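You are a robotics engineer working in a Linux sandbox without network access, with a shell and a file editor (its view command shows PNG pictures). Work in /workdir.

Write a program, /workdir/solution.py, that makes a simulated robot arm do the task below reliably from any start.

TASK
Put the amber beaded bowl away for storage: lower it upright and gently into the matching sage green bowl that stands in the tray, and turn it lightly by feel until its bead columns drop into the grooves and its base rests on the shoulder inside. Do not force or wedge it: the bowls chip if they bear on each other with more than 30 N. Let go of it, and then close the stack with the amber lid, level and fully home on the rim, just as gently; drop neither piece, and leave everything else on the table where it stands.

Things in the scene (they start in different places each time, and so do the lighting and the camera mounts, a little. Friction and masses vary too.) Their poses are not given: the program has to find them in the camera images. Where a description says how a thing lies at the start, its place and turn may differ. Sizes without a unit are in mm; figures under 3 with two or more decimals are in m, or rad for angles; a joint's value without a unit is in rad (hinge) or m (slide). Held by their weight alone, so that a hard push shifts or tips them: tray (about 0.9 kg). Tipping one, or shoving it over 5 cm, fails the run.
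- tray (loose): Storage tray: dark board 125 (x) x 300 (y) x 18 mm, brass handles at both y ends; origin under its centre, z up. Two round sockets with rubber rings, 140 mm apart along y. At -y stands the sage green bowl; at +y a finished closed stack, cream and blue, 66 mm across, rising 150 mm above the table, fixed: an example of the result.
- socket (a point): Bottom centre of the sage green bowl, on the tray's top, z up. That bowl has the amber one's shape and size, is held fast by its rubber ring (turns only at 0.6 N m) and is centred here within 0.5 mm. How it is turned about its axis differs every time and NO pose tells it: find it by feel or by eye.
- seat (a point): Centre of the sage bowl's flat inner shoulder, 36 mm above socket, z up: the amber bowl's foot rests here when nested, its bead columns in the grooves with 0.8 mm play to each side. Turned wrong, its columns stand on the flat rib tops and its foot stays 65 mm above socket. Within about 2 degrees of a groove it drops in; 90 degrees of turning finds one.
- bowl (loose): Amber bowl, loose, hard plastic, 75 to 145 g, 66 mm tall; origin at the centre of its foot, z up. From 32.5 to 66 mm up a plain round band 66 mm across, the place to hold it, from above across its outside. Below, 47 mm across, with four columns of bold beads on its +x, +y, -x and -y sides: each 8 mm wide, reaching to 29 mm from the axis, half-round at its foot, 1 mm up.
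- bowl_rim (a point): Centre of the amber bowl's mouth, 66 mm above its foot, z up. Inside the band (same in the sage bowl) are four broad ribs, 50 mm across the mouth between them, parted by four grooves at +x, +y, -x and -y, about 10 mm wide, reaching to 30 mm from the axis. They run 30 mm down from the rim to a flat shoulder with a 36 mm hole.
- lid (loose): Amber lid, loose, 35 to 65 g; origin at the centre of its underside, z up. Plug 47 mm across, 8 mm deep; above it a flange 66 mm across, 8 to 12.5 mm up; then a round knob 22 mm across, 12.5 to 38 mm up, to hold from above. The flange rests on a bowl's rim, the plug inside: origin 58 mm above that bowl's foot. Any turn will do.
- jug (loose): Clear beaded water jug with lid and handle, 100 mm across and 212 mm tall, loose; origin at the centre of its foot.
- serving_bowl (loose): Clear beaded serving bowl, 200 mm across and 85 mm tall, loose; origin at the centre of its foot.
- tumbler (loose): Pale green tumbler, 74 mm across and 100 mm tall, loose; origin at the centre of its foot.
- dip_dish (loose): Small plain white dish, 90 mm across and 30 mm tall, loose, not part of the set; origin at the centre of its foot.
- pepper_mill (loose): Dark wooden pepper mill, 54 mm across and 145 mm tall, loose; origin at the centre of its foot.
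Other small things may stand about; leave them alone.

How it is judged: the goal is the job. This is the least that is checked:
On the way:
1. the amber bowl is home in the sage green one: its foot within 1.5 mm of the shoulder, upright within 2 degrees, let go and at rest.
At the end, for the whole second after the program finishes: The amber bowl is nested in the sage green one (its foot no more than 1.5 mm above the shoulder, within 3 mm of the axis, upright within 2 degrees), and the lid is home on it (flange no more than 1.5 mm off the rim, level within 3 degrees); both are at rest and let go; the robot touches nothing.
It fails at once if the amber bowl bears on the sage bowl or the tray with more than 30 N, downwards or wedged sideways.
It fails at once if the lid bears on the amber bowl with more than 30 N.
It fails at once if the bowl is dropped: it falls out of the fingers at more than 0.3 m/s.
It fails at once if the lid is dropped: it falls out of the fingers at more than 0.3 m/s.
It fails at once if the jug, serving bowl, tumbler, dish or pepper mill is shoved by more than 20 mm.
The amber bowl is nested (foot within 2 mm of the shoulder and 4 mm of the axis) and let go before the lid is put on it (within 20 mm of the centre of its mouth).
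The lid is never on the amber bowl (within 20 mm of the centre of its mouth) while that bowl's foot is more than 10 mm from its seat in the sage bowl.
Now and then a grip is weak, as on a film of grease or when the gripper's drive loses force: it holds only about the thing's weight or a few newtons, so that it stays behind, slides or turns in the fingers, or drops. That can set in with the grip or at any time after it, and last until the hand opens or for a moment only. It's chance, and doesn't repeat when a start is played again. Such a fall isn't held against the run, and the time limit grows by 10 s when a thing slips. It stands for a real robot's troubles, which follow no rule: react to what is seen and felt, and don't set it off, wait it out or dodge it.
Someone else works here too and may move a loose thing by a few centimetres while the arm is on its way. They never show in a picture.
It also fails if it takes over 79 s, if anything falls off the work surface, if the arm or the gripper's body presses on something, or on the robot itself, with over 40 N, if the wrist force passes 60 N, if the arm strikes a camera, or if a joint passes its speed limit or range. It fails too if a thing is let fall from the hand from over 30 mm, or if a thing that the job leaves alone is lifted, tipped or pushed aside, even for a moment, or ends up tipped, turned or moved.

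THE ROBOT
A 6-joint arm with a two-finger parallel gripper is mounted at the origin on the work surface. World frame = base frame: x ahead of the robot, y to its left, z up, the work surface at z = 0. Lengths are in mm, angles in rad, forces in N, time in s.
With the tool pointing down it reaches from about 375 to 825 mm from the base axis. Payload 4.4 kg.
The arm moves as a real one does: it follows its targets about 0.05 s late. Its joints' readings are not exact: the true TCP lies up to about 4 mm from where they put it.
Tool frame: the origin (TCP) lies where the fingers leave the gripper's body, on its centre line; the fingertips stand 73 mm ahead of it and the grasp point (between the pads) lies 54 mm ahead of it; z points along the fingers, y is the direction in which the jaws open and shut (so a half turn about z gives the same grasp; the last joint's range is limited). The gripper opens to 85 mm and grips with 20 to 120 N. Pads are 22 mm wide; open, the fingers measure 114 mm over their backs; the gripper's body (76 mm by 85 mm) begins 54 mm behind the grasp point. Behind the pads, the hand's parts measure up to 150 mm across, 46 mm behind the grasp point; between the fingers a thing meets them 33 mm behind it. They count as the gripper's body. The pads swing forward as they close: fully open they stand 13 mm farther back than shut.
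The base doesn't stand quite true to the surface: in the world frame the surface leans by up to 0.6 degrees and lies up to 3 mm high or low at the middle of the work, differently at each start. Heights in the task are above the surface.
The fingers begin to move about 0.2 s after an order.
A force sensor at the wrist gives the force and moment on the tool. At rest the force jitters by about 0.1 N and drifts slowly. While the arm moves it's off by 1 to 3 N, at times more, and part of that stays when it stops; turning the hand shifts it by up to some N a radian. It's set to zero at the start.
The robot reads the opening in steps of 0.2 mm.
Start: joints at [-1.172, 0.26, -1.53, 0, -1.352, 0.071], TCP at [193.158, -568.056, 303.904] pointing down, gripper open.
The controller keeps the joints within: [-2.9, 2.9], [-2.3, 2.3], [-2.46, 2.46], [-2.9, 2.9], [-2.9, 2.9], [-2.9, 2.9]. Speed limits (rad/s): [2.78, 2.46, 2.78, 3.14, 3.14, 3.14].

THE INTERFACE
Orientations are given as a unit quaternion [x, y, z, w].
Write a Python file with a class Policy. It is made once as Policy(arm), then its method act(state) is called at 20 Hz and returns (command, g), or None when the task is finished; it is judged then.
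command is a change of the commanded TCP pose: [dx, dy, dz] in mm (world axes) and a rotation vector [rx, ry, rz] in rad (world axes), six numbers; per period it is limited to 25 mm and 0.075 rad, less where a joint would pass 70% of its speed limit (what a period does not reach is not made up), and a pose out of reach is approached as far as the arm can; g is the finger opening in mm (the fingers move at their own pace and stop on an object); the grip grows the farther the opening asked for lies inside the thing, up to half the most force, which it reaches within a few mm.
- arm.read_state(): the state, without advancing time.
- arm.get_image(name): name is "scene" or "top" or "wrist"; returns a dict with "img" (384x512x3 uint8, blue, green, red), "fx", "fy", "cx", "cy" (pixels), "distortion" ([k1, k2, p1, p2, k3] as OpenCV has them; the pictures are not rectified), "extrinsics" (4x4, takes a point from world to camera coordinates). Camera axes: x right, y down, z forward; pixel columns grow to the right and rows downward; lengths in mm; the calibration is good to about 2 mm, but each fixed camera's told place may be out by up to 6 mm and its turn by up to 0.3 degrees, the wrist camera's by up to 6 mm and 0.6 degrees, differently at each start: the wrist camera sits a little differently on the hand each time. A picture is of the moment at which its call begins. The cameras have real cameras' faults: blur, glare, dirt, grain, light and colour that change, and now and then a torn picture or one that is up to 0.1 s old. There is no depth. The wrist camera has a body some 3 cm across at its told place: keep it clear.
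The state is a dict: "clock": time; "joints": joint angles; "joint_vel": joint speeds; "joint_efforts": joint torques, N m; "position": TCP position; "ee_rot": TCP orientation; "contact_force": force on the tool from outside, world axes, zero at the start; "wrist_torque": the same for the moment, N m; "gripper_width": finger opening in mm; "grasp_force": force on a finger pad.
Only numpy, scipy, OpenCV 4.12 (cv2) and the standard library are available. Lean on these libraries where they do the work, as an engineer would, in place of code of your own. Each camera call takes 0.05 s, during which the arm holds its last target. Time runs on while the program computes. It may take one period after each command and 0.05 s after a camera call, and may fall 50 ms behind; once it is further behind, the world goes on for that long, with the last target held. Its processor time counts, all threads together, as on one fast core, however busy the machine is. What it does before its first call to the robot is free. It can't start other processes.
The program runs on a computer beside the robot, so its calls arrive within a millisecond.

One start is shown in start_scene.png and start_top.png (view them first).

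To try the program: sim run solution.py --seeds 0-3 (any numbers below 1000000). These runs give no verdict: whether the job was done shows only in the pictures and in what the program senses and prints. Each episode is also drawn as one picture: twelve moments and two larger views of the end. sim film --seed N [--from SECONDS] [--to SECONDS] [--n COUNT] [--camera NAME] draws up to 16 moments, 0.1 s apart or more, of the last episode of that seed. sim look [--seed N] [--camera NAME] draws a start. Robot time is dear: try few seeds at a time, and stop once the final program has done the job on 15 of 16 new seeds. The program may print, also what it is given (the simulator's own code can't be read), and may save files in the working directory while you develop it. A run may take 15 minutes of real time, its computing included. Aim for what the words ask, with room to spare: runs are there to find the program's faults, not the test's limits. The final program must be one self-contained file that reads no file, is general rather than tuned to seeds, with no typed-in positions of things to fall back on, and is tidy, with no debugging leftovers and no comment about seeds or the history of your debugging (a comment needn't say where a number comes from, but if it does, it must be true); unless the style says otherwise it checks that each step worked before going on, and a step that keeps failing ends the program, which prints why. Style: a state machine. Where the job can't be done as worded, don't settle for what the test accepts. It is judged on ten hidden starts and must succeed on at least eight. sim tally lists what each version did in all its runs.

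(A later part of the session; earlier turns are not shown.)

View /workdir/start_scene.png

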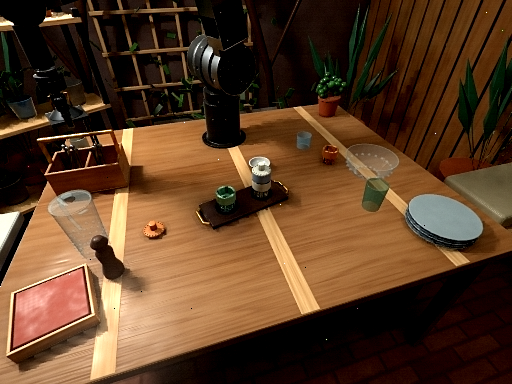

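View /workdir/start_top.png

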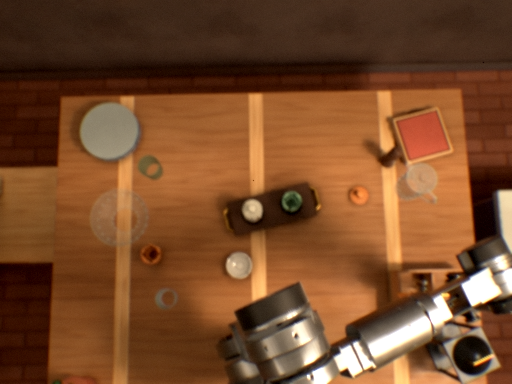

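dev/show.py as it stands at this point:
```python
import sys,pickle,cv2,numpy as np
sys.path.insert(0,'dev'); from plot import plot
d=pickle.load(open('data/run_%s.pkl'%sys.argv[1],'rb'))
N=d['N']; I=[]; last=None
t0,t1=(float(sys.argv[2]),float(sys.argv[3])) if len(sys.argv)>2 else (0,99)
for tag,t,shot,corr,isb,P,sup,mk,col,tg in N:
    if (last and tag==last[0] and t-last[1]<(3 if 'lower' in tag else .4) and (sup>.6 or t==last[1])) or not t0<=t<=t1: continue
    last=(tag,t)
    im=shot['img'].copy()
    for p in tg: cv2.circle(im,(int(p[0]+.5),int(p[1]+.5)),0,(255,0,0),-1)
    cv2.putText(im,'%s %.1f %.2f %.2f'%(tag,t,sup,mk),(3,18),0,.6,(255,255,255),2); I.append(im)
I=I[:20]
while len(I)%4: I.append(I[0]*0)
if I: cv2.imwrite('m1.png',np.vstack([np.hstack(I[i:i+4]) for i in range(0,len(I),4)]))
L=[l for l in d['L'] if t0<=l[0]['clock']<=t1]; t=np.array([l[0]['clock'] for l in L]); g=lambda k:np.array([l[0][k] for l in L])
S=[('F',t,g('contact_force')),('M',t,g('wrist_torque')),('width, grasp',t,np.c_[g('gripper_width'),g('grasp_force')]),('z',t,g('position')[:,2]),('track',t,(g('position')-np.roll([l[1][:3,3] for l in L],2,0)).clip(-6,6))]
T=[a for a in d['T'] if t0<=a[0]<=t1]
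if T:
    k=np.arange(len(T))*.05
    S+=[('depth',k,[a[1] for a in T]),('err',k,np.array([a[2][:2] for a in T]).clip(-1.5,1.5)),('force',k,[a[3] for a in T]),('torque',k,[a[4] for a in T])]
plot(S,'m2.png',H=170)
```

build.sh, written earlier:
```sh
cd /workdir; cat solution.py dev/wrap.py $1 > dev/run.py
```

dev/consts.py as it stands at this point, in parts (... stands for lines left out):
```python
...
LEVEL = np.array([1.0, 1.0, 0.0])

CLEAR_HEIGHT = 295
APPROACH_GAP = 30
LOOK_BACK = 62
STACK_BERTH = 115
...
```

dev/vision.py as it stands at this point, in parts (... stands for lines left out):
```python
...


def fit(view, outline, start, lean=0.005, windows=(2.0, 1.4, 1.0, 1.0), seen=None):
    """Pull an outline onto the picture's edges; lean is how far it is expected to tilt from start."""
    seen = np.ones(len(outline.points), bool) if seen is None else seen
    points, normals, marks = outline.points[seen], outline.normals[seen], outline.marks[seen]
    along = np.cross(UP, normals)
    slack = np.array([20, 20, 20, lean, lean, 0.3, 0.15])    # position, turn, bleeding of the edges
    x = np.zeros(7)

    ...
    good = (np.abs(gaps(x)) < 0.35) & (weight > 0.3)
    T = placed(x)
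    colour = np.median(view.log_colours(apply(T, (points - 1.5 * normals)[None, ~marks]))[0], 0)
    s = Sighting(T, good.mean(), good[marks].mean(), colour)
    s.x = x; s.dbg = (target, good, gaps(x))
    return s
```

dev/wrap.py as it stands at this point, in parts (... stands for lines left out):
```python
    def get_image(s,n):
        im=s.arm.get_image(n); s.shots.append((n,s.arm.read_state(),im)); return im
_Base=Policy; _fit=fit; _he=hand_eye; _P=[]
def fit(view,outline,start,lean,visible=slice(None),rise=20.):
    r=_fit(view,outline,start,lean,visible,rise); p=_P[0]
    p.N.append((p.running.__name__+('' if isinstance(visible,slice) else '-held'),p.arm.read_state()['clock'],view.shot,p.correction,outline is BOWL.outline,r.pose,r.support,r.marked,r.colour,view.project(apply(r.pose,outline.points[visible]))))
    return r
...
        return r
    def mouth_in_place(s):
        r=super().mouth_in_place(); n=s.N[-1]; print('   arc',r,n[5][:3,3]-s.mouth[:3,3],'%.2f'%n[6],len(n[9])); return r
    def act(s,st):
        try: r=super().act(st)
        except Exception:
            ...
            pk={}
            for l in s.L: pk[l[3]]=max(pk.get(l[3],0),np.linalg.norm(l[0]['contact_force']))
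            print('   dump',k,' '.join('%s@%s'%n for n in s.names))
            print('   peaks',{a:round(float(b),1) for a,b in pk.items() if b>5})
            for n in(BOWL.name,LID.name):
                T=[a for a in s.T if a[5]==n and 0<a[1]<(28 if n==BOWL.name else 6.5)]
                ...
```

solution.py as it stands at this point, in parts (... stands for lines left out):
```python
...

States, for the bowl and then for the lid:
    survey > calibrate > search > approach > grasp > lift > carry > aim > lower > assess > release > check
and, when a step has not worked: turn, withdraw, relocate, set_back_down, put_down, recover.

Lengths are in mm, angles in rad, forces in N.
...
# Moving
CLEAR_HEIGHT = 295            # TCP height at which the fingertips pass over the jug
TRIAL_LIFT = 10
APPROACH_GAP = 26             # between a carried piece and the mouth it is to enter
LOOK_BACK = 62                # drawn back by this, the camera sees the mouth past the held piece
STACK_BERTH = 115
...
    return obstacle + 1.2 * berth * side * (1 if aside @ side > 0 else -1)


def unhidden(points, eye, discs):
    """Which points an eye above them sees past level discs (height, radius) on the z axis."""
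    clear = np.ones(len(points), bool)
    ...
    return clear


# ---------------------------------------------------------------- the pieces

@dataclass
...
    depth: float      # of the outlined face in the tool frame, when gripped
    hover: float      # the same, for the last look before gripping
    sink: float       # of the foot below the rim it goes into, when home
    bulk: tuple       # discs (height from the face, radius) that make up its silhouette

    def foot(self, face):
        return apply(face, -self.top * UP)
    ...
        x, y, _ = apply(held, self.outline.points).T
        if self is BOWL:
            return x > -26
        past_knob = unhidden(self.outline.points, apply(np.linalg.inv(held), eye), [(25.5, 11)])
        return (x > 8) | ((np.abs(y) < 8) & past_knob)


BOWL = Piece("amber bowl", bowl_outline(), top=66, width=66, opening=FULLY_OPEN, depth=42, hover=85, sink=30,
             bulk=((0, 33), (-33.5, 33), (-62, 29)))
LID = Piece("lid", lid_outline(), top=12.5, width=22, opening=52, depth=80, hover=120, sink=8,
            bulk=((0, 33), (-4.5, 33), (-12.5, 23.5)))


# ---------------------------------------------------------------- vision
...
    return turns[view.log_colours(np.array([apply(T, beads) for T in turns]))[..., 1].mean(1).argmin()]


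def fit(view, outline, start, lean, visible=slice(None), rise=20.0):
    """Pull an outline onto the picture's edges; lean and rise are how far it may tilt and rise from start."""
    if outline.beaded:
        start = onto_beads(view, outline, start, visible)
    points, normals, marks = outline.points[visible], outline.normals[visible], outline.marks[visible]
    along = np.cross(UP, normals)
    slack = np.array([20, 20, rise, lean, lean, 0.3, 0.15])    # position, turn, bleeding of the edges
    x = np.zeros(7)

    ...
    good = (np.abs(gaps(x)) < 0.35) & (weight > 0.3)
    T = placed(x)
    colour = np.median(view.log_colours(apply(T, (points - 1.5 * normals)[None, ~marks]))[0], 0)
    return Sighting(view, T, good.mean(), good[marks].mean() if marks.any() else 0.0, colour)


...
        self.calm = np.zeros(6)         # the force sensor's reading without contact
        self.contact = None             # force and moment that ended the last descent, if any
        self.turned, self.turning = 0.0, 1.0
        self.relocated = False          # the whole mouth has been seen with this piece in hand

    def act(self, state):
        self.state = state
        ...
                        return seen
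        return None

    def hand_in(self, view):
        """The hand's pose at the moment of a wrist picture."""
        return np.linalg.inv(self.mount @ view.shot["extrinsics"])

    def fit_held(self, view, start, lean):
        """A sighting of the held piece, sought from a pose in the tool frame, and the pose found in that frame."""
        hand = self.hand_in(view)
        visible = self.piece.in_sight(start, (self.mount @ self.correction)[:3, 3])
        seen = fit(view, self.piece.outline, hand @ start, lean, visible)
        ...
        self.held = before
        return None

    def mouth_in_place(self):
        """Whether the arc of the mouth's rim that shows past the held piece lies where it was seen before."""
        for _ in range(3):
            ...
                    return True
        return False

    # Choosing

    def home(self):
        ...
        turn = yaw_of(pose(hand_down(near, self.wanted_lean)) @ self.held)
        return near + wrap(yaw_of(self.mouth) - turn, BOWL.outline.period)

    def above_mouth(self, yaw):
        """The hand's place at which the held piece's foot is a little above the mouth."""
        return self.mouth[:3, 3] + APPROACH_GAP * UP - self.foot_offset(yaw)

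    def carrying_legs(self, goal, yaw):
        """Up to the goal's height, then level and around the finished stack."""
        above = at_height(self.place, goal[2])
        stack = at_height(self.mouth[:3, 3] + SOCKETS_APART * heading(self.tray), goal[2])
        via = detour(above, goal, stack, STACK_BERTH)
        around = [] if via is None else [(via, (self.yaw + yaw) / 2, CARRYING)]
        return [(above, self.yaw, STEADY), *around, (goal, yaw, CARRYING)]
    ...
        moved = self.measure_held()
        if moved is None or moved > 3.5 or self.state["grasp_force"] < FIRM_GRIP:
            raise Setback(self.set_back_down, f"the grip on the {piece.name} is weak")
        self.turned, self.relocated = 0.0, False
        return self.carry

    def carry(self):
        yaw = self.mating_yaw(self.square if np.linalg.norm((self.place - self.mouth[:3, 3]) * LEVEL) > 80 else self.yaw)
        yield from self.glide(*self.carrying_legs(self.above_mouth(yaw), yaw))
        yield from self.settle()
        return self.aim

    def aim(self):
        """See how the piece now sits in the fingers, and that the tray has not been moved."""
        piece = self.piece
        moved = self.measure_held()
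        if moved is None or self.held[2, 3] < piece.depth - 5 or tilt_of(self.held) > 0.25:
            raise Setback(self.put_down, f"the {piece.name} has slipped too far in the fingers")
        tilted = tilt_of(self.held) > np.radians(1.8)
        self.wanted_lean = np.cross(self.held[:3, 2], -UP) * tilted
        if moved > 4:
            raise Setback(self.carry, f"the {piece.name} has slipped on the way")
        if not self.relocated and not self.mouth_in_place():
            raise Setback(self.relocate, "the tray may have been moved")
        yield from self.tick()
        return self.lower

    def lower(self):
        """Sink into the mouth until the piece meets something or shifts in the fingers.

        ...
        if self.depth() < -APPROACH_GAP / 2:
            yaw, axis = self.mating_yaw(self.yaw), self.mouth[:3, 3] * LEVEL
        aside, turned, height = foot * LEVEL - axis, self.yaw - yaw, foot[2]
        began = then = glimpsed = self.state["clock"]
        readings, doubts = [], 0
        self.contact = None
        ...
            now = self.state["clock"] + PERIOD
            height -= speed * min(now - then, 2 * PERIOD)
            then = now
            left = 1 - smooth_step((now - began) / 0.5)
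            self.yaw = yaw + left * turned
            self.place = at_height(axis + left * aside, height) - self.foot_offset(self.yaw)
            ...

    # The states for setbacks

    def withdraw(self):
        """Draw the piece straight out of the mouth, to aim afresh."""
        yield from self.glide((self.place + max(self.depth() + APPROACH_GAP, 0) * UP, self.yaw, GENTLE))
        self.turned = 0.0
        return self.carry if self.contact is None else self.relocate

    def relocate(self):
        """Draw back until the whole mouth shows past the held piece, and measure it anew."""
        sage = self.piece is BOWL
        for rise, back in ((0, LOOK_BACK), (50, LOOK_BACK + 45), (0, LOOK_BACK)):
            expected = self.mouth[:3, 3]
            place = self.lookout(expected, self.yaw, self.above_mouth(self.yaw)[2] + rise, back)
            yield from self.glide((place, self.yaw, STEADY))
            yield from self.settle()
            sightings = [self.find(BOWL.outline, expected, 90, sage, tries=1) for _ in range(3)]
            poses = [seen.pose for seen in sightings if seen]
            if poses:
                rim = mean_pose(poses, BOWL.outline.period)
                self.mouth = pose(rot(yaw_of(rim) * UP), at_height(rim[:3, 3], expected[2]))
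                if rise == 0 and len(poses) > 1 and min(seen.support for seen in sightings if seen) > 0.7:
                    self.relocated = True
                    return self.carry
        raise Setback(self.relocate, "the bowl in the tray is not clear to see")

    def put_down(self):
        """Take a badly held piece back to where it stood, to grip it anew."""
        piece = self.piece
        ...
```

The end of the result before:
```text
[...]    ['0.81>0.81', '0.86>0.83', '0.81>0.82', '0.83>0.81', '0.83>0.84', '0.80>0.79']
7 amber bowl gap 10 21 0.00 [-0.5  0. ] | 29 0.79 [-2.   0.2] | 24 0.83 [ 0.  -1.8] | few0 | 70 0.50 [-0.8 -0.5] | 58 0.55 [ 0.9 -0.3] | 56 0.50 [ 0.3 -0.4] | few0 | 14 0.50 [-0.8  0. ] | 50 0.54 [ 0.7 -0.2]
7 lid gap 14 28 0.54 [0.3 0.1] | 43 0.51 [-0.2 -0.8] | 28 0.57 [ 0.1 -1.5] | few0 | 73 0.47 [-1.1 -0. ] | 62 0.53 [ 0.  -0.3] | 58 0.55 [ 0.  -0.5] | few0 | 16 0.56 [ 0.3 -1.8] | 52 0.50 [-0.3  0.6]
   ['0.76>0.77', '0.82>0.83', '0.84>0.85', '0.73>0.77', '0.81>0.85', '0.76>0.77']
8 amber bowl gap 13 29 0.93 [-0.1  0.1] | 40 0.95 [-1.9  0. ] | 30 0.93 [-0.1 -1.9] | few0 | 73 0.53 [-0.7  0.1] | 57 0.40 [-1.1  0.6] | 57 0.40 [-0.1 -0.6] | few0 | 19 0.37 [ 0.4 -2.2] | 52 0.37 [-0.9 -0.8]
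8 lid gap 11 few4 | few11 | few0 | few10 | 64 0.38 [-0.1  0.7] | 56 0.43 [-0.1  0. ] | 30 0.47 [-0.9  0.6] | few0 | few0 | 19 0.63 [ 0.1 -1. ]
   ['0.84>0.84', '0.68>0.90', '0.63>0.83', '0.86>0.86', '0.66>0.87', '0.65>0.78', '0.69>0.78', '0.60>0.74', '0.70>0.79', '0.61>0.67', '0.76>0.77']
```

```bash
cd /workdir; python3 - <<'E'
s=open('solution.py').read()
def rep(a,b):
    global s
    assert s.count(a)==1,(s.count(a),a); s=s.replace(a,b)
def between(a,b,new):
    global s
    i=s.index(a); j=s.index(b,i); s=s[:i]+new+s[j:]
rep("turn, withdraw, relocate, set_back_down, put_down, recover.","turn, withdraw, relocate, set_back_down, put_down, recover.")
rep("APPROACH_GAP = 26 ","APPROACH_GAP = 30 ")
between("def unhidden(","# ---------------------------------------------------------------- the pieces","")
rep("    bulk: tuple       # discs (height from the face, radius) that make up its silhouette\n","")
rep(",\n             bulk=((0, 33), (-33.5, 33), (-62, 29)))",")")
rep(",\n            bulk=((0, 33), (-4.5, 33), (-12.5, 23.5)))",")")
rep('''        past_knob = unhidden(self.outline.points, apply(np.linalg.inv(held), eye), [(25.5, 11)])
        return (x > 8) | ((np.abs(y) < 8) & past_knob)''','''        eye = apply(np.linalg.inv(held), eye)
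        at_knob_top = self.outline.points + (eye - self.outline.points) * 25.5 / eye[2]
        return (x > 8) | ((np.abs(y) < 8) & (np.linalg.norm(at_knob_top * LEVEL, axis=1) > 12.5))''')
rep(''', rise=20.0):
    """Pull an outline onto the picture's edges; lean and rise are how far it may tilt and rise from start."""''','''):
    """Pull an outline onto the picture's edges; lean is how far it is expected to tilt from start."""''')
rep("[20, 20, rise, lean","[20, 20, 20, lean")
rep("good[marks].mean() if marks.any() else 0.0, colour)","good[marks].mean(), colour)")
between("    def mouth_in_place(","    # Choosing",'''    def level_held(self):
        """Measure the held piece before it goes in, and lean the hand if it has tilted in the fingers."""
        piece = self.piece
        if self.measure_held() is None or self.held[2, 3] < piece.depth - 5 or tilt_of(self.held) > 0.25:
            raise Setback(self.put_down, f"the {piece.name} has slipped too far in the fingers")
        tilted = tilt_of(self.held) > np.radians(1.8)
        self.wanted_lean = np.cross(self.held[:3, 2], -UP) * tilted

''')
between("    def hand_in(","    def fit_held(","")
rep("hand = self.hand_in(view)",'hand = np.linalg.inv(self.mount @ view.shot["extrinsics"])      # at the moment of the picture')
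between("    def above_mouth(","    def carrying_legs",'''    def aiming_place(self, yaw):
        """Where the hand sees both the held piece and the mouth."""
        height = self.mouth[2, 3] + APPROACH_GAP - self.foot_offset(yaw)[2]
        return self.lookout(self.mouth[:3, 3], yaw, height, LOOK_BACK)

''')
rep("self.turned, self.relocated = 0.0, False","self.turned = 0.0")
rep("        self.relocated = False          # the whole mouth has been seen with this piece in hand\n","")
between("    def carry(self):","    def lower(self):",'''    def carry(self):
        yaw = self.mating_yaw(self.square)
        yield from self.glide(*self.carrying_legs(self.aiming_place(yaw), yaw))
        yield from self.settle()
        return self.aim

    def aim(self):
        """See the held piece and the mouth through the same camera, so that its errors cancel."""
        self.level_held()
        expected = self.mouth[:3, 3]
        sightings = [self.find(BOWL.outline, expected, 70, sage=self.piece is BOWL, tries=2) for _ in range(2)]
        if not all(sightings) or np.linalg.norm((sightings[0].centre - sightings[1].centre) * LEVEL) > 0.7:
            raise Setback(self.relocate, "the bowl in the tray is not clear to see")
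        rim = mean_pose([seen.pose for seen in sightings], BOWL.outline.period)
        self.mouth = pose(rot(yaw_of(rim) * UP), at_height(rim[:3, 3], (rim[2, 3] + expected[2]) / 2))
        if np.linalg.norm(self.mouth[:3, 3] - expected) > 10:
            raise Setback(self.carry, "the tray has been moved")
        yield from self.tick()
        return self.lower

''')
rep("smooth_step((now - began) / 0.5)","smooth_step((now - began) / crossing)")
rep('''        began = then =''','''        crossing = 0.6 + 0.013 * np.linalg.norm(aside)       # seconds to come over the mouth
        began = then =''')
between("    def withdraw(self):","    def put_down(self):",'''    def withdraw(self):
        """Draw the piece straight up, to aim afresh; after a mere slip the mouth is still known."""
        yield from self.glide((self.place + max(self.depth() + APPROACH_GAP, 0) * UP, self.yaw, GENTLE))
        self.turned = 0.0
        if self.contact is not None:
            return self.carry
        self.level_held()
        return self.lower

    def relocate(self):
        """Look for the mouth from higher up and farther back."""
        expected = self.mouth[:3, 3]
        yield from self.glide((self.lookout(expected, self.yaw, self.place[2] + 50, LOOK_BACK + 40), self.yaw, STEADY))
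        yield from self.settle()
        seen = self.find(BOWL.outline, expected, 110, sage=self.piece is BOWL)
        if seen:
            self.mouth = pose(rot(yaw_of(seen.pose) * UP), at_height(seen.centre, expected[2]))
        return self.carry

''')
rep("above = at_height(self.place, goal[2])","above = at_height(self.place, max(goal[2], self.place[2]))")
rep("stack = at_height(self.mouth[:3, 3] + SOCKETS_APART * heading(self.tray), goal[2])\n        via = detour(above, goal, stack, STACK_BERTH)","stack = at_height(self.mouth[:3, 3] + SOCKETS_APART * heading(self.tray), goal[2])\n        via = detour(at_height(above, goal[2]), goal, stack, STACK_BERTH)")
open('solution.py','w').write(s)
w=open('dev/wrap.py').read()
w=w.replace(",rise=20.):","):").replace(",visible,rise)",",visible)")
i=w.index("    def mouth_in_place"); j=w.index("    def act(s,st)"); w=w[:i]+w[j:]
w=w.replace("            print('   peaks'","""            dips=[round(l[0]['clock'],2) for l,m in zip(s.L[12:],s.L) if l[2]==m[2] and l[2] in(58,14) and l[0]['grasp_force']<40]
            if dips: print('   dips',dips[0],dips[-1],len(dips))
            print('   peaks'""")
open('dev/wrap.py','w').write(w)
E
cat > dev/inj.py <<'E'
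# deliberate aiming errors, to exercise the feel
_B2=Policy
class Policy(_B2):
    done=()
    def aim(s):
        r=yield from super().aim()
        if s.piece.name not in s.done:
            s.done+=(s.piece.name,)
            if s.piece is BOWL: s.mouth=pose(rot(np.radians(YAWERR)*UP)@s.mouth[:3,:3],s.mouth[:3,3]+BOWLERR)
            else: s.mouth=pose(s.mouth[:3,:3],s.mouth[:3,3]+LIDERR)
        return r
E
(cat dev/inj.py; echo "YAWERR=50;BOWLERR=[.4,.3,0];LIDERR=[2.5,-1,0]") > dev/i1.py; sh dev/build.sh dev/i1.py; sim run dev/run.py --seeds 11; python3 dev/show.py 9 15 60
```

View /workdir/m2.png

```text
seed 11: stopped at 78.03 s: the program stopped with an error, or used up its computing time (78.03 s, 1.48 s of it while the program computed)
  peaks (forces smoothed over 0.04 s; joint_speed as a share of its limit): {'wrist_N': 9.48, 'joint_speed': 0.53}
  printed:
    Traceback (most recent call last):
      File "/workdir/dev/run.py", line 1097, in act
        _pk.dump(dict(L=s.L,N=s.N,T=s.T,shots=s.arm.shots),open('/workdir/data/run_%d.pkl'%k,'wb'))
        ~~~~~~~~^^^^^^^^^^^^^^^^^^^^^^^^^^^^^^^^^^^^^^^^^^^^^^^^^^^^^^^^^^^^^^^^^^^^^^^^^^^^^^^^^^^
    OSError: [Errno 27] File too large
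       cal [-0.57 -4.39 -2.93] [-0.07 -0.53  0.02] [ 541.88 -175.25   81.78] misfit 0.15
       14.8 lift held [ 1.04 -0.08 40.92] tilt [-0.67 -0.36] moved 1.26 sup 0.74 0.81
       17.6 aim held [ 1.05 -0.05 41.1 ] tilt [-0.3  -0.54] moved 0.52 sup 0.84 0.92
       21.6 assess held [ 0.79 -0.03 41.57] tilt [-0.04 -0.4 ] moved 0.76 sup 0.80 0.87 depth 2.21 [-0.51  0.18  3.66  0.01  0.09 -0.  ]
     21.6 s  the columns stand on the ribs: turning by feel
       23.9 assess held [ 1.09 -0.07 41.03] tilt [-0.27 -0.47] moved 0.79 sup 0.83 0.89 depth 2.71 [-0.98  0.47  3.75  0.08  0.24  0.06]
       25.7 assess held [ 1.01 -0.06 41.12] tilt [-0.47 -0.46] moved 0.18 sup 0.85 0.89 depth 8.70 [-2.4  -1.01  3.67 -0.21  0.47  0.36]
     25.8 s  the amber bowl is blocked short of its seat
       28.4 aim held [ 1.09 -0.05 40.91] tilt [-0.52 -0.45] moved 0.25 sup 0.77 0.84
       37.0 assess held [ 1.21 -0.29 40.7 ] tilt [-0.43 -0.7 ] moved 0.22 sup 0.80 0.85 depth 30.12 [ 0.05 -1.36  7.28 -0.36  0.02 -0.02]
     38.8 s  the amber bowl is home
       46.7 lift held [-0.03 -0.16 80.68] tilt [ 0.79 -0.57] moved 0.47 sup 0.80 0.69
       50.7 aim held [-0.33  0.02 81.08] tilt [ 1.17 -0.76] moved 0.6 sup 0.79 0.67
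       55.7 assess held [ 0.89  0.02 79.59] tilt [-6.19 -0.88] moved 3.23 sup 0.83 0.93 depth 2.33 None
     55.7 s  the lid has shifted in the fingers
       56.8 withdraw held [ 0.83  0.08 79.54] tilt [-6.04 -0.82] moved 0.12 sup 0.72 0.86
       62.1 assess held [-0.13  0.13 79.63] tilt [-5.9  -0.92] moved 0.99 sup 0.68 0.57 depth 6.26 [-1.46  0.69  7.05  0.22  0.35  0.02]
     64.3 s  the lid is not home
       69.1 lift held [-0.34 -0.02 82.87] tilt [-6.09 -0.79] moved 3.06 sup 0.77 0.82
       70.9 aim held [-0.1  -0.02 82.37] tilt [-5.75 -0.76] moved 0.52 sup 0.79 0.80
       76.6 assess held [-0.5  -0.04 82.52] tilt [-5.23 -1.07] moved 0.54 sup 0.74 0.82 depth 7.70 [-0.38 -0.88  4.37 -0.21  0.22  0.03]
       dump 9 survey@0.0 calibrate@0.3 search@7.4 approach@9.4 grasp@11.9 lift@13.8 carry@14.7 aim@17.5 lower@17.8 assess@21.4 turn@21.6 lower@23.4 assess@23.9 turn@24.0 lower@24.2 assess@25.6 withdraw@25.8 carry@26.8 aim@28.4 lower@28.6 assess@37.0 release@37.1 check@38.6 search@38.8 approach@41.8 grasp@43.5 lift@45.7 carry@46.6 aim@50.6 lower@50.9 assess@55.1 withdraw@55.7 lower@56.7 assess@62.0 release@62.1 check@63.9 approach@64.3 grasp@65.4 lift@67.7 carry@68.5 aim@70.8 lower@71.0 assess@76.5 release@76.7
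       dips 48.62 61.77 187
       peaks {'lower': 9.6, 'assess': 9.5, 'release': 9.7}
       inside amber bowl max err [1.   0.46] max side M 0.84
       inside lid max err [2.6  0.92] max side M 0.44
seed 11 drawn, picture: /workdir/pics/film_14_11.png
1 run
Traceback (most recent call last):
  File "/workdir/dev/show.py", line 3, in <module>
    d=pickle.load(open('data/run_%s.pkl'%sys.argv[1],'rb'))
_pickle.UnpicklingError: pickle data was truncated
```

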